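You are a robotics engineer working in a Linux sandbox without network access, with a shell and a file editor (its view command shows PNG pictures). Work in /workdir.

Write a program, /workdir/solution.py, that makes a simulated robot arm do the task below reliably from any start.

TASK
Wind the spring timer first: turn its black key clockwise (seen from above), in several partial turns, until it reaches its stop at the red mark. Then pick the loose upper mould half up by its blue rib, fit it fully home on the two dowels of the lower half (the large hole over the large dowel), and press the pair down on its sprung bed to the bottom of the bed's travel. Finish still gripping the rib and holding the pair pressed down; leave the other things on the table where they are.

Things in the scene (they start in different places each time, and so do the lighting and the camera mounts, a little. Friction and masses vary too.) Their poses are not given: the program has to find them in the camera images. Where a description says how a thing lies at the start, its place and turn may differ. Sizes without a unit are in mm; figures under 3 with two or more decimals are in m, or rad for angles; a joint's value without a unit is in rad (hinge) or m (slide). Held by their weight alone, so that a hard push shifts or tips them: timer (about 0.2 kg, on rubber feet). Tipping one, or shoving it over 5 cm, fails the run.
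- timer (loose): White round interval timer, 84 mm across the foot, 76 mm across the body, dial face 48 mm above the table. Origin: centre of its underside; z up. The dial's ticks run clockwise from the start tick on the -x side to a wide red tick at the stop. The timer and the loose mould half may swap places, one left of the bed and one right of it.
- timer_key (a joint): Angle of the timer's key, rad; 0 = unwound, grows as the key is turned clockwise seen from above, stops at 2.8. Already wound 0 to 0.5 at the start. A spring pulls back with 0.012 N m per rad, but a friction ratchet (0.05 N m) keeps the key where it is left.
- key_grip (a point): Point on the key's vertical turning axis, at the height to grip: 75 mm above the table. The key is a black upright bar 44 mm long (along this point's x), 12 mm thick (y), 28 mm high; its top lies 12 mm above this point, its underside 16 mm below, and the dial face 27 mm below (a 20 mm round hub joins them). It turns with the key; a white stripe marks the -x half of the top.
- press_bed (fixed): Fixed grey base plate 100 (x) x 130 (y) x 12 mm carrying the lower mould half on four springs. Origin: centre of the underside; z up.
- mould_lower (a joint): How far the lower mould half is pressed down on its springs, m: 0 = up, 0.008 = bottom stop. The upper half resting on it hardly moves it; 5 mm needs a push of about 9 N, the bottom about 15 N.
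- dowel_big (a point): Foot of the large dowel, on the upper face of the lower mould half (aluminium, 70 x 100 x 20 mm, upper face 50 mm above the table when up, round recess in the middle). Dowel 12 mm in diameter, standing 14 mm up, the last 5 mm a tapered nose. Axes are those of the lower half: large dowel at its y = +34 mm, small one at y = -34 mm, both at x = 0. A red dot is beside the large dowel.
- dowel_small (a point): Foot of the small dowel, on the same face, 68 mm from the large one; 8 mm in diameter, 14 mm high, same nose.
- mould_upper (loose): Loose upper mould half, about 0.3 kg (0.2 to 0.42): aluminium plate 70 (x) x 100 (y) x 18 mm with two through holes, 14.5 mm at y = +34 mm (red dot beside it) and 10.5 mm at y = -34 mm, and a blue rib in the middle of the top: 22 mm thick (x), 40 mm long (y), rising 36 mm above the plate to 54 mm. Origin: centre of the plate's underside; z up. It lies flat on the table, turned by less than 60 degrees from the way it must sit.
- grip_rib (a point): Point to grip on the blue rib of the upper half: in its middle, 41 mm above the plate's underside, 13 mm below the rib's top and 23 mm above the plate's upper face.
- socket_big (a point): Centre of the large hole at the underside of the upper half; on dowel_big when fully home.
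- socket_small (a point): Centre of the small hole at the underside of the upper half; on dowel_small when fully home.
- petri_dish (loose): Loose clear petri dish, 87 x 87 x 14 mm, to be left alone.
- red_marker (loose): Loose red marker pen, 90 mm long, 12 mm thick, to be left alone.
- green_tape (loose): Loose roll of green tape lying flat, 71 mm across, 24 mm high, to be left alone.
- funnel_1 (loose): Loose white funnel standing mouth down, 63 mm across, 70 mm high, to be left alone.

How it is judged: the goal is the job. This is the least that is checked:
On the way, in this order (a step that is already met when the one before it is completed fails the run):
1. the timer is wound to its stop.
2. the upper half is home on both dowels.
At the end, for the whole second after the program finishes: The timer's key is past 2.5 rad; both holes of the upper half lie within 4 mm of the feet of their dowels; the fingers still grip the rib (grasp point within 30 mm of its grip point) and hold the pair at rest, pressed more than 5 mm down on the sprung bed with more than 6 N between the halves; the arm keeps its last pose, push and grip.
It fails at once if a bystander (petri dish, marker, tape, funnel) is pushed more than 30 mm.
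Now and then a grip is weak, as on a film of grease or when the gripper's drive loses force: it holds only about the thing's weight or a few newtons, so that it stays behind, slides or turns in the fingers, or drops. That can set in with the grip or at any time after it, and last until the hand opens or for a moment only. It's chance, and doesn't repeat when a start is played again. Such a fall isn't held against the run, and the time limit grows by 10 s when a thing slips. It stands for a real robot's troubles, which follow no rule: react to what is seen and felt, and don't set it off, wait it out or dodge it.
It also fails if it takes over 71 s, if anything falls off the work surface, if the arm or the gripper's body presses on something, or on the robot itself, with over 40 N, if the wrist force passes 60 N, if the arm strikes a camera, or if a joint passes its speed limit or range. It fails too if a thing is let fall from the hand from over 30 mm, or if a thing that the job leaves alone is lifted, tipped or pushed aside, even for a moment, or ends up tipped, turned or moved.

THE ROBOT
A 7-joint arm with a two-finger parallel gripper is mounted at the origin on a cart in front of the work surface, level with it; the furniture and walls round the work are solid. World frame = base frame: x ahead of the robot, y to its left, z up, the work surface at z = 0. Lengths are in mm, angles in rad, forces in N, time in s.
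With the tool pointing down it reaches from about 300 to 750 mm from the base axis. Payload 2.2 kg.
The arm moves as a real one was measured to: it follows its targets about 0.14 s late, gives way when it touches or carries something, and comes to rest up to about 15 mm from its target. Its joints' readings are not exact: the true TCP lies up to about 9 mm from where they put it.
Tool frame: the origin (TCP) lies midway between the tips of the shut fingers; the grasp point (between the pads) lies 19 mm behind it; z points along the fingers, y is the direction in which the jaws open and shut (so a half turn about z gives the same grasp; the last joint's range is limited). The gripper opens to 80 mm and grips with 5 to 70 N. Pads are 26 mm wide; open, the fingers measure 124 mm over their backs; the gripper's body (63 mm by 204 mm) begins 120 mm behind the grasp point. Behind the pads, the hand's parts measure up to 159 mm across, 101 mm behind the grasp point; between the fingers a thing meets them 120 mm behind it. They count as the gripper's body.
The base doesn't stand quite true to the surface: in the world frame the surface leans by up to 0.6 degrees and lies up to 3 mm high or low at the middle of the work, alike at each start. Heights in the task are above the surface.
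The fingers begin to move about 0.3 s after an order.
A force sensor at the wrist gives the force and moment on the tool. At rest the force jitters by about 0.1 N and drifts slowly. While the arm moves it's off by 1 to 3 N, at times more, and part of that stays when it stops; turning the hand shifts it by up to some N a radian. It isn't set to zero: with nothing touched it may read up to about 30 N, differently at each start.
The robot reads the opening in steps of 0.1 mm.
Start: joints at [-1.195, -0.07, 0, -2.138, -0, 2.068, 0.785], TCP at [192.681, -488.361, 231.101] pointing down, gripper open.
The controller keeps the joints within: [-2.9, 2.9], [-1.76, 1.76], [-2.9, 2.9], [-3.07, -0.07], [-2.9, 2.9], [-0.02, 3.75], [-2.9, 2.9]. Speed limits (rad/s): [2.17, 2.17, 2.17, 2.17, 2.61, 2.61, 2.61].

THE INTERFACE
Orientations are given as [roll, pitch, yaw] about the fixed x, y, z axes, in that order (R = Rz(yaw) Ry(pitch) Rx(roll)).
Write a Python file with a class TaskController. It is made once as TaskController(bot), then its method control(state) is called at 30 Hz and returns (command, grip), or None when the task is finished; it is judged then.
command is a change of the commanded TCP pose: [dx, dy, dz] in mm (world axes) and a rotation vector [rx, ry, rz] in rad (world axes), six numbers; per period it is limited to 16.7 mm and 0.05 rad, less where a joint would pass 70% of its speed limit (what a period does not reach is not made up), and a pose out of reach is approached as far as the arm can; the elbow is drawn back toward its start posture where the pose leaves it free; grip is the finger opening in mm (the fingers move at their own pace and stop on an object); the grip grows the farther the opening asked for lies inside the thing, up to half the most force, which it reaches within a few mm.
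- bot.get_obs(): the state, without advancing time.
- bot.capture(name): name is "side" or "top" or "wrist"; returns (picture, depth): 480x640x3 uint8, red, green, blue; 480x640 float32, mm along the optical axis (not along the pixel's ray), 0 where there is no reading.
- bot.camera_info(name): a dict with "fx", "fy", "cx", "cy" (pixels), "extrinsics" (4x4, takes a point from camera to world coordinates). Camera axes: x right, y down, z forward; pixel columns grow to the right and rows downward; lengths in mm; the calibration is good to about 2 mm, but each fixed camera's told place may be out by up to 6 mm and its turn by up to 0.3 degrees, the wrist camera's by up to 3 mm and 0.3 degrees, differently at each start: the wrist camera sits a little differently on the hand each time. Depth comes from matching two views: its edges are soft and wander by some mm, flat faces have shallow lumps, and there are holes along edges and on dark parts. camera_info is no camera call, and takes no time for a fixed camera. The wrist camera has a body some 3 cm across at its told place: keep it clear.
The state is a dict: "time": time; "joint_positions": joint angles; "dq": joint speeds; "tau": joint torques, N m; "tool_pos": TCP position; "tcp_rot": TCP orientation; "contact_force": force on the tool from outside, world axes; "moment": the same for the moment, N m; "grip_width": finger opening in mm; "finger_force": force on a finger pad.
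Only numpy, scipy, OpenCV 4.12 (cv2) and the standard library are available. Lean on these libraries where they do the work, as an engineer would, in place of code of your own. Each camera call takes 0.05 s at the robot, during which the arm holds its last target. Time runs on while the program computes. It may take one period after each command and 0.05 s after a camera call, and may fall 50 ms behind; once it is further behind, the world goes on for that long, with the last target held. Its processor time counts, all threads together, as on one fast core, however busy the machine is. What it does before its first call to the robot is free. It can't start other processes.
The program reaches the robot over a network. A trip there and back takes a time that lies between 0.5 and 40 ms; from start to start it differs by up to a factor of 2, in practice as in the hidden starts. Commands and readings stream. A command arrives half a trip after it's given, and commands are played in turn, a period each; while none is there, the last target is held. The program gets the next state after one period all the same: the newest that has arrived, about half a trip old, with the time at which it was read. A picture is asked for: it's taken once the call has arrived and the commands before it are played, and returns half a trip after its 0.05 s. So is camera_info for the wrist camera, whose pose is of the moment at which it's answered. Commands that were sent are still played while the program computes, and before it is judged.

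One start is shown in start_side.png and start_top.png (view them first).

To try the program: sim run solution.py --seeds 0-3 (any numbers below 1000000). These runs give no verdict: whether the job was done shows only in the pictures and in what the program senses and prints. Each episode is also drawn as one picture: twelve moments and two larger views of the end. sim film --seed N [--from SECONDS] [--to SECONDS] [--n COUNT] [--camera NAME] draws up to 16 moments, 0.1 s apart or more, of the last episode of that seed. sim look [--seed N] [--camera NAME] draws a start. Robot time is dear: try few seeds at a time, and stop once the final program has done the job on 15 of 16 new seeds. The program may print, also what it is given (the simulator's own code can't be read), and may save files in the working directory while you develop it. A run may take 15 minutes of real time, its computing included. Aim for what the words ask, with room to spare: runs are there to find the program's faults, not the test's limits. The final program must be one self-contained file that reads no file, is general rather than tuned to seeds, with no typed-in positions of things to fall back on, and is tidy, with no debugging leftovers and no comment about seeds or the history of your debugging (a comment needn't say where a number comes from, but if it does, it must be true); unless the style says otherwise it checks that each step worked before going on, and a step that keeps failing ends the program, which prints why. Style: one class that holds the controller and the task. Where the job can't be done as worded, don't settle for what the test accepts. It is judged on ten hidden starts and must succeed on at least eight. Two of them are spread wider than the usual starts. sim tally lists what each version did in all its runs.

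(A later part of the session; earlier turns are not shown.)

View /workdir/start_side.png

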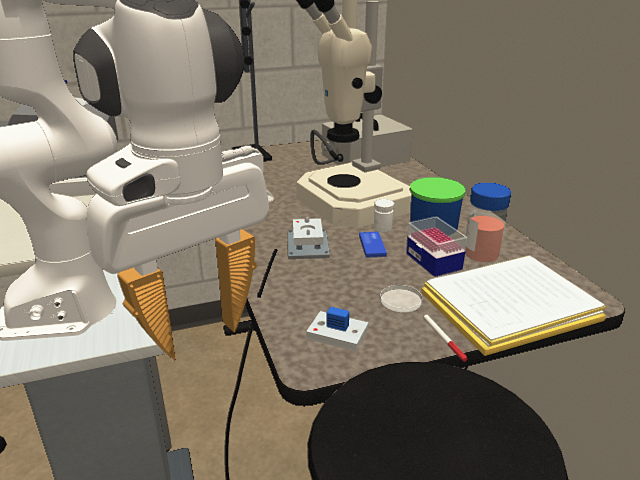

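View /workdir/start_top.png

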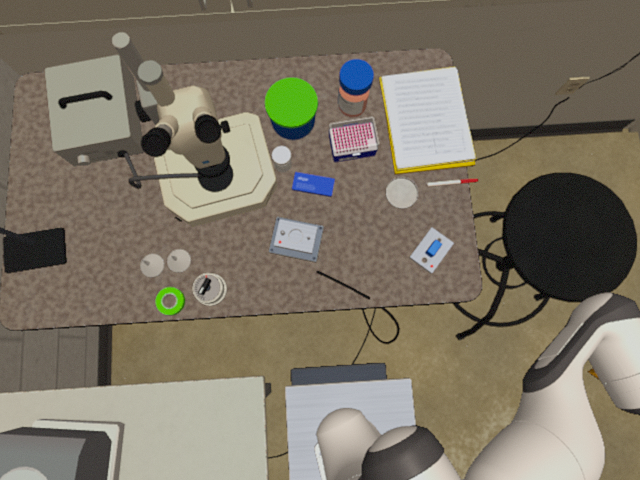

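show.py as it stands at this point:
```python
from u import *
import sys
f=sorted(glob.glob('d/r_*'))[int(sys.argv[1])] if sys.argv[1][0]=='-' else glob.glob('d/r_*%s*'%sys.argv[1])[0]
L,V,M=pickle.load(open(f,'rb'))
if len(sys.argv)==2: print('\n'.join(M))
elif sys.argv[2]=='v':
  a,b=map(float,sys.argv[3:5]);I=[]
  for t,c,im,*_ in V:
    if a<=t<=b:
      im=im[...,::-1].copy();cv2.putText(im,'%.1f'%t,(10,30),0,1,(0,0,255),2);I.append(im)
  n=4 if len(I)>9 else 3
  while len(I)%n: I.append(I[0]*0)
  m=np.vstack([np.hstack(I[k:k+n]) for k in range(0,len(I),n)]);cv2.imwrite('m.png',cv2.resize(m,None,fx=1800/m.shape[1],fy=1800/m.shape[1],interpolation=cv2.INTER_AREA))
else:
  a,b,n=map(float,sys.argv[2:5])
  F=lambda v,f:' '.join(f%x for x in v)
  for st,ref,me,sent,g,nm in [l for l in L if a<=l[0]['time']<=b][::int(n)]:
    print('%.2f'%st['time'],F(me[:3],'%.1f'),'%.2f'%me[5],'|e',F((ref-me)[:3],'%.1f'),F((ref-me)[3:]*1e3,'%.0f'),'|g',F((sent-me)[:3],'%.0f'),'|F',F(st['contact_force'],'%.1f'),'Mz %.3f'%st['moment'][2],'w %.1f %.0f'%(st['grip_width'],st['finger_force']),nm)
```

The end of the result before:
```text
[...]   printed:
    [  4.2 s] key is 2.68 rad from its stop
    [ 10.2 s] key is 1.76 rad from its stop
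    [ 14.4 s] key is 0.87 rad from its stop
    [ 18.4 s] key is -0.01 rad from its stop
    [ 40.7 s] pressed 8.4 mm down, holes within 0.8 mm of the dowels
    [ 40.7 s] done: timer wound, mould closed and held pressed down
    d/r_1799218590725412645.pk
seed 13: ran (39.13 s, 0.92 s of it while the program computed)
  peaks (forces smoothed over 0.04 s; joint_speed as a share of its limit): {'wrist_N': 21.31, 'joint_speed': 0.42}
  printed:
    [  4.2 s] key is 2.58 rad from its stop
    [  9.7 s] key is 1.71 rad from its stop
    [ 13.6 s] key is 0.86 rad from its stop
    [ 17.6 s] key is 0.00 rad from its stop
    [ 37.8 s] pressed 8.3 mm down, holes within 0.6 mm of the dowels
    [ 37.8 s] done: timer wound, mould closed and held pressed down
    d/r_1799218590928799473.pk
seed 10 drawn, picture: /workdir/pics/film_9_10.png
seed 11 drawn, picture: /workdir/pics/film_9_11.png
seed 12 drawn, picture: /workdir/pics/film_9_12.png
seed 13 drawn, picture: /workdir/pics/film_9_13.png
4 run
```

```bash
cd /workdir; for k in 604584 593905 590725 590928; do python3 show.py $k | grep -v SAY; echo; done;  python3 show.py 604584 4.4 28 8;  python3 show.py 593905 33 39 4
```

```text
  4.5 key    [ 411.062 -262.874   86.348   -0.021   -0.01     0.011] stop 0.695 togo 2.426
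 13.1 key    [ 409.391 -263.462   86.274   -0.842   -0.013   -0.002] stop 0.685 togo 1.614
 17.4 key    [ 408.894 -260.545   86.292   -1.663   -0.014   -0.002] stop 0.685 togo 0.794
 27.7 key    [ 408.428 -261.084   86.266   -2.547   -0.004    0.001] stop 0.603 togo -0.009
 29.6 key    [ 407.932 -261.966   86.149   -2.534   -0.011   -0.002] stop 0.599 togo 0.009
 33.0 upper  [420.344 323.481  17.431   0.18   -0.016  -0.005]
 35.0 upper  [420.265 323.639  17.892   0.181  -0.017  -0.001]
 37.2 hold   [ 0.809 -0.138  4.552  1.565  0.002  0.002] home 342.6 -50.2
 38.6 hold   [ 0.763 -0.163  4.771  1.564 -0.003  0.003] home 342.6 -27.8
 43.3 hold   [ 0.832 -0.141  4.606  1.563  0.006  0.   ] home 27.6 35.5
 43.3 lower  [527.759  10.601  50.089  -0.479   0.      0.   ]
 44.8 hold   [ 0.782 -0.175  4.786  1.564 -0.001  0.003] home 1.5 29.8
 48.1 hold   [ 0.818 -0.012  4.491  1.565  0.004 -0.007] home 1.1 -2.9
 49.2 hold   [ 0.772  0.038  4.265  1.566  0.001 -0.006] home 1.0 -8.3

  4.8 key    [524.325 199.112  88.641  -0.827  -0.033   0.001] stop -0.364 togo 2.679
 10.9 key    [523.661 200.138  88.689  -1.743  -0.023   0.002] stop -0.373 togo 1.772
 15.9 key    [523.965 200.766  88.631  -2.642  -0.018   0.003] stop -0.373 togo 0.873
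 20.0 key    [523.858 201.919  88.402   2.686  -0.014  -0.003] stop 5.827 togo 0.000
 21.9 key    [524.152 201.243  88.433   2.688  -0.022   0.004] stop 5.829 togo 0.000
 25.3 upper  [ 508.345 -249.218   16.672   -0.911   -0.016    0.011]
 27.1 upper  [ 508.527 -247.939   17.337   -0.914   -0.012    0.012]
 29.3 hold   [ 0.94  -0.779  4.28   1.591 -0.     0.001] home 188.4 -50.6
 30.7 hold   [ 0.313 -0.36   4.377  1.574 -0.001  0.   ] home 187.8 -29.0
 33.1 hold   [ 0.33  -0.303  4.269  1.572 -0.     0.   ] home 29.2 36.6
 33.1 lower  [506.8   -70.908  48.956  -0.265   0.      0.   ]
 34.5 hold   [ 0.268 -0.263  4.302  1.571  0.001 -0.001] home 2.0 31.5
 37.7 hold   [ 0.176 -0.107  4.123  1.573  0.01  -0.013] home 0.2 -2.6
 38.6 hold   [ 0.142 -0.048  3.897  1.576  0.01  -0.02 ] home 0.3 -7.3

  4.2 key    [ 411.721 -151.528   91.035   -0.191   -0.022    0.013] stop 0.271 togo 2.679
 10.2 key    [ 409.983 -150.559   90.725   -1.107   -0.015    0.006] stop 0.272 togo 1.763
 14.4 key    [ 409.877 -150.145   90.842   -2.003   -0.016    0.006] stop 0.266 togo 0.873
 18.4 key    [ 412.332 -151.624   90.724   -2.957   -0.014    0.003] stop 0.193 togo -0.009
 20.2 key    [ 412.909 -152.301   91.325   -2.944   -0.011    0.001] stop 0.189 togo 0.009
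 24.7 upper  [523.319 257.236  23.636   1.793  -0.02    0.002]
 26.5 upper  [522.43  258.456  23.126   1.798  -0.023   0.   ]
 29.3 hold   [ 0.81  -0.051  4.676  1.573 -0.003  0.005] home 284.6 -44.2
 31.0 hold   [ 0.709 -0.082  4.915  1.573 -0.01   0.003] home 284.4 -22.3
 34.8 hold   [ 0.749 -0.178  4.689  1.573  0.001  0.001] home 26.2 35.1
 34.8 lower  [521.92   15.323  54.555  -0.442   0.      0.   ]
 36.2 hold   [ 0.752 -0.129  4.589  1.573  0.003  0.002] home 0.7 31.7
 39.5 hold   [ 0.53  -0.056  4.539  1.577  0.005 -0.008] home 0.7 -3.3
 40.5 hold   [ 0.456  0.097  4.305  1.575  0.008 -0.011] home 0.8 -8.4

  4.2 key    [ 530.183 -218.108   92.2     -0.63    -0.014    0.01 ] stop -0.071 togo 2.583
  9.7 key    [ 530.534 -216.918   91.703   -1.509   -0.015    0.005] stop -0.078 togo 1.710
 13.6 key    [ 531.697 -216.783   91.729   -2.367   -0.021    0.004] stop -0.089 togo 0.864
 17.6 key    [ 531.019 -218.017   91.837    2.972   -0.016    0.004] stop 6.114 togo 0.000
 19.4 key    [ 530.702 -218.822   91.857    2.983   -0.018    0.006] stop 6.116 togo 0.009
 23.4 upper  [441.613 183.236  21.15    1.61   -0.017  -0.003]
 25.5 upper  [441.184 183.885  20.853   1.613  -0.019  -0.002]
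 27.3 hold   [ 0.375 -0.328  4.209  1.572  0.003 -0.002] home 296.5 -46.4
 28.6 hold   [ 0.337 -0.329  4.404  1.572 -0.004 -0.002] home 295.5 -23.0
 32.0 hold   [ 0.296 -0.374  4.293  1.572  0.003 -0.002] home 27.9 34.7
 32.0 lower  [514.93  -75.804  53.394  -0.023   0.      0.   ]
 33.3 hold   [ 0.35  -0.389  4.222  1.571  0.004 -0.003] home 1.4 32.3
 36.7 hold   [ 0.279 -0.157  4.125  1.571  0.01  -0.013] home 0.6 -2.7
 37.7 hold   [ 0.273 -0.036  3.977  1.572  0.007 -0.018] home 0.6 -8.3

4.41 413.7 -248.8 112.0 2.93 |e -1.2 -1.2 0.0 0 5 -12 |g 3 -3 1 |F 5.5 8.8 4.7 Mz 0.129 w 80.0 0 settle
4.80 412.9 -250.3 112.1 2.92 |e -0.4 0.2 -0.1 0 5 -23 |g 3 -1 0 |F 5.1 8.7 4.4 Mz 0.156 w 80.0 0 turn_key/move
5.07 412.8 -249.3 111.8 2.85 |e -0.4 -1.8 -0.6 -3 1 -158 |g 3 -4 -0 |F 5.8 8.1 4.2 Mz 0.176 w 68.4 0 turn_key/move
5.33 412.1 -250.3 110.9 2.58 |e 0.2 -2.2 -0.8 -4 -2 -221 |g 3 -6 -1 |F 6.5 7.8 4.5 Mz 0.223 w 45.1 0 turn_key/move
5.60 411.2 -251.6 110.2 2.24 |e 0.9 -2.3 -1.2 -3 -5 -215 |g 5 -7 -2 |F 5.8 8.1 4.7 Mz 0.283 w 44.0 0 turn_key/move
5.87 412.4 -254.4 108.7 1.91 |e -0.4 -1.1 -0.8 -1 -1 -211 |g 3 -6 -2 |F 6.5 7.0 3.9 Mz 0.312 w 44.0 0 turn_key/move
6.13 412.3 -256.1 107.2 1.58 |e -0.4 -0.9 -0.5 -1 -1 -209 |g 3 -6 -1 |F 5.4 5.6 3.8 Mz 0.302 w 44.0 0 turn_key/move
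6.40 412.2 -257.9 106.9 1.24 |e -0.4 -0.5 -1.3 -1 -1 -208 |g 2 -5 -3 |F 5.1 5.4 4.5 Mz 0.255 w 44.0 0 turn_key/move
6.67 412.0 -259.5 105.1 0.91 |e -0.4 -0.4 -0.6 -1 -1 -208 |g 1 -4 -2 |F 4.7 4.2 4.1 Mz 0.181 w 44.0 0 turn_key/move
6.93 412.0 -261.1 104.3 0.58 |e -0.5 -0.3 -1.0 -1 -1 -207 |g -0 -4 -3 |F 3.8 4.4 5.0 Mz 0.116 w 44.0 0 turn_key/move
7.20 411.7 -262.6 103.1 0.25 |e -0.4 -0.1 -0.8 -1 -1 -178 |g -1 -3 -3 |F 3.2 4.7 3.9 Mz 0.017 w 44.0 0 turn_key/move
7.47 411.0 -263.4 101.8 0.01 |e 0.3 0.2 0.2 -0 -0 -33 |g -0 -2 -2 |F 2.5 5.9 4.3 Mz -0.077 w 44.0 0 turn_key/move
7.73 411.2 -263.4 101.9 -0.04 |e 0.1 0.3 -0.5 -0 0 14 |g 0 -2 -2 |F 2.3 5.3 4.5 Mz -0.049 w 44.0 0 turn_key/move
8.00 411.9 -262.9 100.0 -0.03 |e -0.6 -0.3 -12.3 2 1 11 |g -1 -3 -15 |F 2.2 4.8 4.9 Mz -0.069 w 44.0 0 turn_key/move
8.27 410.8 -262.5 81.5 -0.03 |e 0.5 -0.7 -14.0 1 0 5 |g -0 -4 -19 |F 2.4 5.7 4.6 Mz -0.066 w 44.0 0 turn_key/move
8.53 411.0 -263.5 60.2 -0.02 |e 0.3 0.3 0.1 -2 -3 1 |g 0 -3 -2 |F 2.0 5.1 4.0 Mz -0.070 w 44.0 0 turn_key/move
8.80 412.4 -263.4 57.3 -0.02 |e -1.1 0.2 3.1 -1 -1 -1 |g -2 -3 6 |F 2.1 5.1 4.5 Mz -0.073 w 44.0 0 turn_key/settle
9.07 412.5 -264.3 58.2 -0.02 |e -1.2 1.1 2.1 1 1 -0 |g -5 -1 11 |F 2.5 4.8 4.6 Mz -0.052 w 44.0 0 turn_key/settle
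9.33 413.4 -265.2 61.2 -0.02 |e -2.1 2.1 -0.8 4 5 1 |g -9 3 6 |F 2.6 4.7 3.9 Mz -0.061 w 44.0 0 turn_key/settle
9.60 411.9 -263.9 60.4 -0.02 |e -0.6 0.8 -0.1 0 -0 -0 |g -7 2 7 |F 2.4 5.3 4.1 Mz -0.060 w 44.0 0 turn_key/close_hand
9.87 411.7 -264.0 60.3 -0.02 |e -0.3 0.8 0.0 0 -0 0 |g -7 2 7 |F 2.3 5.4 4.4 Mz -0.067 w 44.0 0 turn_key/close_hand
10.13 411.7 -264.0 60.4 -0.02 |e -0.3 0.8 -0.0 0 -0 0 |g -7 2 7 |F 2.2 5.3 4.2 Mz -0.071 w 25.9 0 turn_key/close_hand
10.40 411.7 -263.6 60.4 -0.02 |e 0.0 0.0 -0.0 0 -1 0 |g -7 1 5 |F 2.5 5.7 4.7 Mz -0.090 w 9.9 35 turn_key/push
10.67 411.6 -263.6 60.2 -0.02 |e 0.1 -0.0 0.1 0 -1 0 |g -7 1 -7 |F 2.2 5.9 9.1 Mz -0.083 w 9.9 35 turn_key/push
10.93 411.7 -263.6 60.0 -0.02 |e 0.0 -0.0 0.3 1 0 -2 |g -7 1 -11 |F 0.4 7.1 16.0 Mz -0.068 w 9.9 36 turn_key/move
11.20 411.7 -263.7 60.0 -0.02 |e 0.1 0.0 0.4 1 0 -100 |g -7 1 -12 |F 1.1 8.2 16.0 Mz 0.023 w 10.0 36 turn_key/move
11.47 411.6 -263.8 60.0 -0.19 |e 0.1 0.2 0.4 2 -0 -195 |g -7 1 -13 |F 1.4 8.2 15.7 Mz -0.034 w 10.0 36 turn_key/move
11.73 411.5 -264.0 60.0 -0.48 |e 0.2 0.4 0.4 3 -1 -189 |g -7 2 -15 |F 0.8 8.4 16.2 Mz -0.115 w 10.0 36 turn_key/move
12.00 411.4 -264.2 59.9 -0.73 |e 0.3 0.5 0.4 1 1 -85 |g -7 2 -16 |F 1.0 8.7 15.6 Mz -0.172 w 10.0 36 turn_key/move
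12.27 411.3 -264.2 59.9 -0.83 |e 0.4 0.6 0.4 0 1 5 |g -7 2 -17 |F 0.7 8.8 16.2 Mz -0.172 w 10.0 36 turn_key/wait
12.53 411.3 -264.2 60.2 -0.84 |e 0.0 0.0 -0.3 0 0 2 |g -6 1 6 |F 2.4 6.7 5.5 Mz -0.215 w 9.9 35 turn_key/open_hand
12.80 410.6 -264.6 60.3 -0.85 |e 0.8 0.3 -0.3 -1 -1 8 |g -4 2 5 |F 1.7 6.7 5.6 Mz -0.218 w 12.8 0 turn_key/open_hand
13.07 410.1 -264.3 60.1 -0.85 |e 1.2 0.1 -0.2 -1 -3 8 |g -0 2 4 |F 1.5 6.8 4.5 Mz -0.248 w 37.4 0 turn_key/move
13.40 410.2 -264.3 60.1 -0.84 |e -0.5 0.8 0.1 11 -4 -3 |g 0 3 4 |F 1.4 6.9 4.4 Mz -0.248 w 40.0 0 turn_key/settle
13.67 410.9 -262.7 60.1 -0.84 |e -1.2 -0.7 0.2 3 1 -2 |g -2 2 5 |F 1.3 6.8 4.5 Mz -0.243 w 43.9 0 turn_key/close_hand
13.93 410.8 -262.6 60.0 -0.84 |e -1.1 -0.8 0.2 2 1 -2 |g -2 1 5 |F 1.4 6.8 4.6 Mz -0.253 w 44.0 0 turn_key/close_hand
14.20 410.8 -262.6 60.0 -0.84 |e -1.1 -0.8 0.2 2 1 -2 |g -2 1 5 |F 1.4 6.8 4.6 Mz -0.247 w 25.9 0 turn_key/close_hand
14.47 410.8 -262.6 60.0 -0.84 |e 0.0 0.0 0.2 2 1 0 |g -1 2 3 |F 1.2 6.7 6.7 Mz -0.275 w 9.9 36 turn_key/push
14.73 410.8 -262.6 60.0 -0.84 |e -0.0 -0.0 0.2 2 1 1 |g -2 2 -9 |F 1.0 6.6 6.7 Mz -0.241 w 9.9 36 turn_key/push
15.00 410.7 -262.6 59.8 -0.84 |e 0.1 -0.0 0.5 0 2 0 |g -2 1 -20 |F -0.2 7.5 14.1 Mz -0.273 w 9.9 36 turn_key/push
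15.27 410.8 -262.6 59.7 -0.84 |e 0.0 -0.0 0.6 0 2 -4 |g -2 1 -23 |F -1.2 8.2 17.8 Mz -0.265 w 10.0 36 turn_key/move
15.53 410.8 -262.6 59.6 -0.85 |e 0.1 -0.0 0.6 -1 3 -118 |g -2 1 -24 |F -1.0 8.1 18.5 Mz -0.136 w 10.0 36 turn_key/move
15.80 410.8 -262.6 59.6 -1.05 |e 0.1 -0.1 0.7 -2 3 -194 |g -2 1 -24 |F 0.4 9.1 18.0 Mz -0.183 w 10.0 36 turn_key/move
16.07 410.9 -262.4 59.6 -1.34 |e -0.1 -0.2 0.7 -1 3 -178 |g -2 1 -24 |F 0.3 8.3 18.8 Mz -0.186 w 10.0 36 turn_key/move
16.33 410.9 -262.4 59.6 -1.58 |e -0.1 -0.3 0.7 0 2 -64 |g -2 1 -24 |F 1.3 9.0 18.4 Mz -0.217 w 9.9 36 turn_key/move
16.60 411.0 -262.4 59.6 -1.66 |e -0.2 -0.2 0.7 1 2 9 |g -2 1 -24 |F 0.3 9.8 18.9 Mz -0.194 w 9.9 36 turn_key/wait
16.87 410.3 -261.8 60.2 -1.66 |e 0.8 -0.6 -0.6 -4 -6 5 |g -1 0 3 |F 2.2 8.8 4.0 Mz -0.268 w 9.9 36 turn_key/open_hand
17.13 409.0 -260.9 60.4 -1.67 |e 2.0 -1.5 -0.9 -8 -12 10 |g 5 -3 1 |F 1.6 8.6 4.9 Mz -0.265 w 15.5 0 turn_key/open_hand
17.53 413.1 -261.7 61.5 -1.67 |e -2.0 -0.8 -1.9 -2 -2 7 |g -1 -2 -2 |F 1.8 8.7 4.3 Mz -0.260 w 39.8 0 turn_key/rise/move
17.80 413.2 -261.6 61.5 -1.66 |e -2.1 -0.8 21.9 -2 -2 1 |g -6 -4 20 |F 2.0 8.6 4.1 Mz -0.261 w 39.9 0 turn_key/rise/move
18.07 412.4 -261.2 84.0 -1.66 |e -1.4 -1.3 27.5 -3 -2 -3 |g -8 -6 42 |F 1.8 9.3 3.8 Mz -0.260 w 39.9 0 turn_key/rise/move
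18.33 412.0 -263.3 122.1 -1.66 |e -0.9 0.9 -10.1 4 13 -3 |g -9 -2 -8 |F 1.8 8.7 6.0 Mz -0.267 w 39.9 0 turn_key/rise/settle
18.60 407.1 -261.0 114.8 -1.66 |e 3.9 -1.5 -2.8 -3 -1 -3 |g -0 -6 -3 |F 1.7 8.9 3.7 Mz -0.271 w 39.9 0 turn_key/rise/settle
18.87 408.0 -260.9 112.2 -1.66 |e 3.1 -1.6 -0.2 -3 -2 -3 |g 2 -8 0 |F 1.9 8.9 4.2 Mz -0.265 w 39.9 0 turn_key/rise/settle
19.13 408.9 -261.3 112.5 -1.66 |e 2.1 -1.1 -0.5 -0 1 3 |g 5 -9 -1 |F 1.6 8.5 4.5 Mz -0.258 w 39.9 0 turn_key/move
19.40 410.8 -261.9 111.7 -1.65 |e 0.1 -0.5 -0.1 3 -1 112 |g 3 -9 -1 |F 1.9 8.4 4.8 Mz -0.281 w 42.2 0 turn_key/move
19.67 410.7 -263.1 110.8 -1.45 |e 0.0 1.0 -0.2 3 -3 222 |g 3 -8 0 |F 1.5 8.6 4.3 Mz -0.288 w 44.0 0 turn_key/move
19.93 410.0 -264.7 110.8 -1.11 |e 0.6 2.7 -1.3 3 -2 220 |g 5 -3 -2 |F 1.5 6.9 4.5 Mz -0.270 w 44.0 0 turn_key/move
20.20 411.1 -263.4 109.4 -0.77 |e -0.7 1.7 -0.9 3 -3 210 |g 3 -2 -2 |F 1.5 6.4 4.6 Mz -0.229 w 44.0 0 turn_key/move
20.47 411.1 -263.4 108.3 -0.44 |e -0.8 1.9 -0.8 0 -1 208 |g 1 1 -2 |F 1.5 4.6 4.6 Mz -0.166 w 44.0 0 turn_key/move
20.73 410.7 -262.1 106.7 -0.11 |e -0.7 0.8 -0.3 -0 -0 207 |g -1 1 -2 |F 3.0 5.0 3.7 Mz -0.087 w 44.0 0 turn_key/move
21.00 409.8 -261.5 105.2 0.22 |e 0.0 0.4 0.1 -0 -0 207 |g 0 0 -0 |F 3.0 4.9 4.9 Mz 0.008 w 44.0 0 turn_key/move
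21.27 409.9 -261.5 105.2 0.55 |e -0.2 0.6 -0.9 0 0 207 |g -0 1 -1 |F 3.3 4.6 4.2 Mz 0.095 w 44.0 0 turn_key/move
21.53 409.3 -260.9 104.0 0.88 |e 0.2 0.2 -0.7 0 0 207 |g 0 1 -1 |F 5.2 5.1 3.8 Mz 0.182 w 44.0 0 turn_key/move
21.80 409.3 -260.6 103.5 1.21 |e 0.1 0.0 -1.2 0 1 177 |g 1 1 -3 |F 5.4 5.8 3.4 Mz 0.255 w 44.0 0 turn_key/move
22.07 409.1 -260.2 102.4 1.45 |e 0.2 -0.3 -0.4 0 1 33 |g 2 -0 -3 |F 5.2 5.4 4.4 Mz 0.294 w 44.0 0 turn_key/move
22.33 409.3 -259.7 101.4 1.49 |e -0.0 -0.8 -0.0 -0 -0 -14 |g 2 -2 -2 |F 5.5 5.8 4.6 Mz 0.296 w 44.0 0 turn_key/move
22.60 409.8 -260.5 100.1 1.49 |e -0.6 -0.0 -12.5 0 2 -11 |g 0 -1 -15 |F 5.5 5.9 5.0 Mz 0.299 w 44.0 0 turn_key/move
22.87 408.8 -261.2 81.8 1.48 |e 0.5 0.7 -14.3 -0 1 -6 |g 1 0 -19 |F 5.1 5.6 5.0 Mz 0.290 w 44.0 0 turn_key/move
23.13 409.1 -260.5 60.1 1.48 |e 0.2 0.0 0.2 -2 -4 -1 |g 2 -0 -2 |F 5.5 5.7 4.3 Mz 0.289 w 44.0 0 turn_key/move
23.40 410.3 -261.0 57.5 1.48 |e -1.0 0.5 2.8 -0 -1 0 |g -1 0 6 |F 5.5 5.6 4.5 Mz 0.284 w 44.0 0 turn_key/settle
23.67 410.4 -261.5 58.2 1.48 |e -1.2 1.0 2.1 0 1 1 |g -3 2 11 |F 5.6 5.7 4.3 Mz 0.279 w 44.0 0 turn_key/settle
23.93 411.8 -262.1 61.3 1.48 |e -2.5 1.7 -1.0 3 6 1 |g -8 5 6 |F 5.7 5.7 4.6 Mz 0.283 w 44.0 0 turn_key/settle
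24.20 410.2 -260.9 60.5 1.48 |e -0.9 0.4 -0.2 -0 1 1 |g -6 4 7 |F 5.5 5.7 4.3 Mz 0.276 w 44.0 0 turn_key/settle
24.47 410.0 -260.7 60.4 1.48 |e -0.7 0.2 -0.1 -1 0 1 |g -6 3 7 |F 5.7 5.6 4.5 Mz 0.287 w 44.0 0 turn_key/close_hand
24.73 410.0 -260.7 60.4 1.48 |e -0.7 0.2 -0.1 -1 0 1 |g -6 3 7 |F 5.8 5.6 4.5 Mz 0.282 w 29.1 0 turn_key/close_hand
25.00 409.8 -260.6 60.3 1.48 |e -0.5 0.1 -0.1 -1 -0 1 |g -5 3 7 |F 5.9 5.5 4.3 Mz 0.281 w 9.9 35 turn_key/close_hand
25.27 409.7 -260.6 60.2 1.48 |e 0.1 -0.0 0.0 -1 0 0 |g -6 3 -5 |F 5.6 5.5 8.2 Mz 0.278 w 9.9 35 turn_key/push
25.53 409.8 -260.6 60.0 1.48 |e 0.0 -0.0 0.3 -1 1 -2 |g -6 3 -11 |F 3.1 6.9 15.8 Mz 0.287 w 9.9 36 turn_key/move
25.80 409.8 -260.6 60.0 1.46 |e 0.0 -0.0 0.3 -0 1 -90 |g -6 3 -11 |F 2.9 6.9 16.6 Mz 0.376 w 9.9 36 turn_key/move
26.07 409.9 -260.6 60.0 1.29 |e -0.1 0.0 0.3 -0 2 -188 |g -6 3 -12 |F 3.8 8.1 16.5 Mz 0.373 w 9.9 36 turn_key/move
26.33 410.0 -260.7 60.0 1.00 |e -0.2 0.1 0.3 0 2 -188 |g -6 3 -14 |F 3.0 5.8 15.7 Mz 0.303 w 9.9 36 turn_key/move
26.60 410.1 -260.8 60.0 0.73 |e -0.3 0.2 0.3 1 3 -100 |g -6 3 -17 |F 3.5 5.7 14.6 Mz 0.227 w 9.9 36 turn_key/move
26.87 410.4 -261.1 60.0 0.61 |e -0.6 0.5 0.3 2 4 2 |g -6 4 -21 |F 3.0 4.9 14.7 Mz 0.234 w 9.9 36 turn_key/wait
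27.13 410.5 -261.1 60.0 0.60 |e -0.1 0.1 -0.1 0 0 0 |g -6 3 6 |F 2.9 5.2 14.5 Mz 0.259 w 9.9 36 turn_key/open_hand
27.40 409.5 -260.4 60.2 0.60 |e 0.9 -0.6 -0.3 -3 -5 9 |g -3 2 5 |F 3.9 5.3 6.8 Mz 0.121 w 10.8 16 turn_key/open_hand
27.67 409.1 -260.2 60.1 0.60 |e 1.3 -0.9 -0.2 -4 -6 9 |g 0 0 4 |F 3.9 4.9 4.3 Mz 0.114 w 34.7 0 turn_key/open_hand
33.01 499.6 -98.7 108.6 1.38 |e 4.1 -1.0 -1.5 4 1 -6 |g 3 -5 8 |F -1.4 6.3 -5.8 Mz 0.024 w 20.1 35 fit_on_dowels/settle
33.35 499.7 -100.5 108.8 1.38 |e 4.0 1.1 -1.7 4 2 -10 |g 7 -2 5 |F -1.8 6.1 -5.9 Mz 0.016 w 20.1 35 fit_on_dowels/move
33.48 499.8 -100.5 108.7 1.38 |e 4.5 6.2 -2.3 4 3 -22 |g 12 4 2 |F -1.8 6.0 -5.8 Mz 0.009 w 20.1 35 fit_on_dowels/move
33.62 500.7 -98.3 107.4 1.38 |e 4.8 14.1 -2.4 4 2 -42 |g 14 13 2 |F -2.0 5.4 -5.3 Mz 0.023 w 20.1 35 fit_on_dowels/move
33.75 502.9 -90.7 105.0 1.35 |e 3.7 15.9 -1.3 3 -0 -39 |g 13 17 4 |F -1.6 5.6 -6.3 Mz 0.009 w 20.1 35 fit_on_dowels/move
33.88 505.7 -79.2 102.9 1.33 |e 1.3 7.8 0.3 2 -1 -23 |g 11 9 6 |F -1.2 5.8 -6.0 Mz 0.015 w 20.1 35 fit_on_dowels/move
34.02 507.2 -70.7 102.2 1.32 |e -0.2 -0.6 1.0 2 -1 -10 |g 9 -0 7 |F -1.5 6.5 -5.7 Mz 0.017 w 20.1 35 fit_on_dowels/settle
34.15 507.5 -69.6 102.3 1.31 |e -0.5 -1.7 0.9 2 -1 -5 |g 8 -3 9 |F -1.6 6.1 -5.8 Mz 0.010 w 20.1 35 fit_on_dowels/settle
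34.28 507.4 -72.4 102.4 1.31 |e -0.4 1.1 0.8 2 -0 1 |g 7 2 9 |F -1.6 5.7 -6.1 Mz 0.013 w 20.1 35 fit_on_dowels/settle
34.42 507.4 -74.1 102.6 1.30 |e -0.4 2.8 0.6 2 -0 4 |g 7 5 10 |F -1.8 5.8 -5.8 Mz 0.013 w 20.1 35 fit_on_dowels/settle
34.67 507.8 -71.5 102.7 1.31 |e -0.8 0.2 0.3 1 0 1 |g 6 2 10 |F -1.7 6.1 -6.0 Mz 0.016 w 20.1 35 fit_on_dowels/move
34.80 507.8 -71.3 102.7 1.31 |e -0.9 -0.0 -2.1 1 0 1 |g 5 2 9 |F -1.3 6.3 -5.9 Mz 0.013 w 20.1 35 fit_on_dowels/move
34.93 507.7 -72.1 102.7 1.30 |e -0.7 0.9 -4.8 2 1 3 |g 4 3 5 |F -1.3 5.8 -5.5 Mz 0.020 w 20.1 35 fit_on_dowels/move
35.07 507.6 -72.3 102.5 1.30 |e -0.7 1.1 -5.3 2 1 4 |g 3 4 -1 |F -1.4 6.0 -5.2 Mz 0.012 w 20.1 35 fit_on_dowels/move
35.20 507.5 -71.5 100.5 1.30 |e -0.5 0.3 -3.3 1 -0 4 |g 2 3 -0 |F -1.6 6.3 -5.6 Mz 0.010 w 20.1 35 fit_on_dowels/descend
35.33 506.9 -70.8 97.2 1.30 |e 0.0 -0.5 -0.4 0 -2 3 |g 3 2 4 |F -1.5 6.0 -6.3 Mz 0.014 w 20.1 35 fit_on_dowels/descend
35.47 506.8 -71.0 95.9 1.31 |e 0.2 -0.3 -0.6 -0 -2 0 |g 4 2 5 |F -1.5 5.9 -6.0 Mz 0.015 w 20.1 35 fit_on_dowels/descend
35.60 507.4 -71.6 96.0 1.31 |e -0.4 0.4 -3.0 0 0 -0 |g 3 3 2 |F -1.5 6.3 -5.7 Mz 0.003 w 20.1 35 fit_on_dowels/descend
35.73 507.3 -71.6 95.1 1.31 |e -0.3 0.4 -4.8 0 2 -0 |g 2 3 -1 |F -1.4 6.1 -5.2 Mz 0.011 w 20.1 35 fit_on_dowels/descend
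35.87 506.6 -71.1 92.2 1.31 |e 0.4 -0.2 -4.5 -0 1 -1 |g 3 3 -1 |F -1.6 5.8 -5.2 Mz 0.015 w 20.1 35 fit_on_dowels/descend
36.00 506.3 -70.8 88.4 1.31 |e 0.7 -0.4 -3.4 -1 -1 -1 |g 4 2 0 |F -1.6 5.7 -5.7 Mz 0.022 w 20.1 35 fit_on_dowels/descend
36.13 506.7 -71.1 85.2 1.31 |e 0.2 -0.1 -2.8 -1 -1 -1 |g 4 2 1 |F -1.3 5.6 -6.1 Mz 0.011 w 20.1 35 fit_on_dowels/descend
36.27 507.2 -71.4 82.7 1.31 |e -0.3 0.1 -3.0 -1 -0 -0 |g 3 3 1 |F -1.3 5.9 -5.9 Mz 0.010 w 20.1 35 fit_on_dowels/descend
36.40 507.6 -71.3 80.6 1.31 |e -0.6 0.0 -3.5 -1 0 -0 |g 2 2 0 |F -1.5 6.0 -5.7 Mz 0.007 w 20.1 35 fit_on_dowels/descend
36.53 507.3 -70.9 78.1 1.31 |e -0.3 -0.3 -3.6 -1 0 -1 |g 2 2 -0 |F -1.3 6.1 -5.6 Mz 0.016 w 20.1 35 fit_on_dowels/descend
36.67 506.8 -70.9 75.3 1.31 |e 0.2 -0.3 -3.4 -1 0 -1 |g 3 1 0 |F -1.5 5.6 -5.8 Mz 0.015 w 20.1 35 fit_on_dowels/descend
36.80 506.6 -71.1 72.6 1.31 |e 0.4 -0.1 -3.3 -1 0 -0 |g 4 2 0 |F -1.6 5.4 -4.8 Mz 0.017 w 20.1 35 fit_on_dowels/descend
36.93 507.1 -71.0 72.1 1.31 |e -0.1 -0.2 -4.7 -1 1 -1 |g 3 1 -4 |F -3.0 5.9 -2.5 Mz 0.010 w 20.1 35 fit_on_dowels/descend
37.07 507.0 -71.0 71.5 1.31 |e -0.1 -0.3 -5.1 -0 2 -1 |g 3 1 -7 |F -3.3 6.4 -1.1 Mz 0.010 w 20.1 35 fit_on_dowels/descend
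37.20 507.0 -70.9 70.0 1.31 |e 0.0 -0.3 -3.7 -0 2 -1 |g 3 1 -7 |F -3.7 6.7 1.0 Mz 0.019 w 20.1 35 fit_on_dowels/descend
37.33 506.9 -70.9 69.6 1.31 |e 0.0 -0.3 -3.4 -0 2 -1 |g 3 1 -10 |F -3.9 6.8 1.8 Mz 0.008 w 20.1 35 fit_on_dowels/descend
37.47 506.9 -70.9 69.1 1.31 |e 0.1 -0.3 -2.9 0 2 -1 |g 3 0 -12 |F -4.3 7.2 3.0 Mz 0.009 w 20.1 35 fit_on_dowels/descend
37.60 506.9 -70.9 68.2 1.31 |e 0.1 -0.3 -2.0 0 1 -1 |g 3 0 -9 |F -4.3 7.1 3.8 Mz 0.013 w 20.2 35 fit_on_dowels/descend/wait
37.87 506.8 -70.9 68.2 1.31 |e 0.0 0.0 -2.0 0 1 -0 |g 3 1 -12 |F -4.3 7.3 4.0 Mz -0.002 w 20.2 35 press/push
38.00 506.9 -70.9 67.9 1.31 |e 0.0 0.0 -1.7 0 1 -0 |g 3 0 -18 |F -5.0 7.4 5.0 Mz 0.013 w 20.2 35 press/push
38.13 506.8 -70.9 66.1 1.31 |e 0.0 -0.0 0.2 0 0 -0 |g 3 0 -22 |F -6.2 7.3 7.9 Mz 0.018 w 20.2 35 press/push
38.27 506.8 -70.9 64.0 1.31 |e 0.0 -0.1 2.2 0 -0 -0 |g 3 0 -26 |F -7.8 7.8 10.8 Mz 0.013 w 20.2 35 press/push
38.40 506.8 -70.8 63.2 1.31 |e 0.1 -0.1 3.0 0 0 -0 |g 4 0 -27 |F -10.0 8.0 16.9 Mz 0.018 w 20.3 35 press/push
38.53 506.8 -70.8 63.2 1.31 |e 0.1 -0.1 3.0 0 0 -0 |g 4 0 -28 |F -10.1 8.3 17.3 Mz 0.001 w 20.3 35 press/push
38.82 506.8 -70.8 63.2 1.31 |e 0.1 -0.1 3.1 0 0 -0 |g 4 0 -29 |F -10.1 8.2 17.4 Mz -0.001 w 20.3 35
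```

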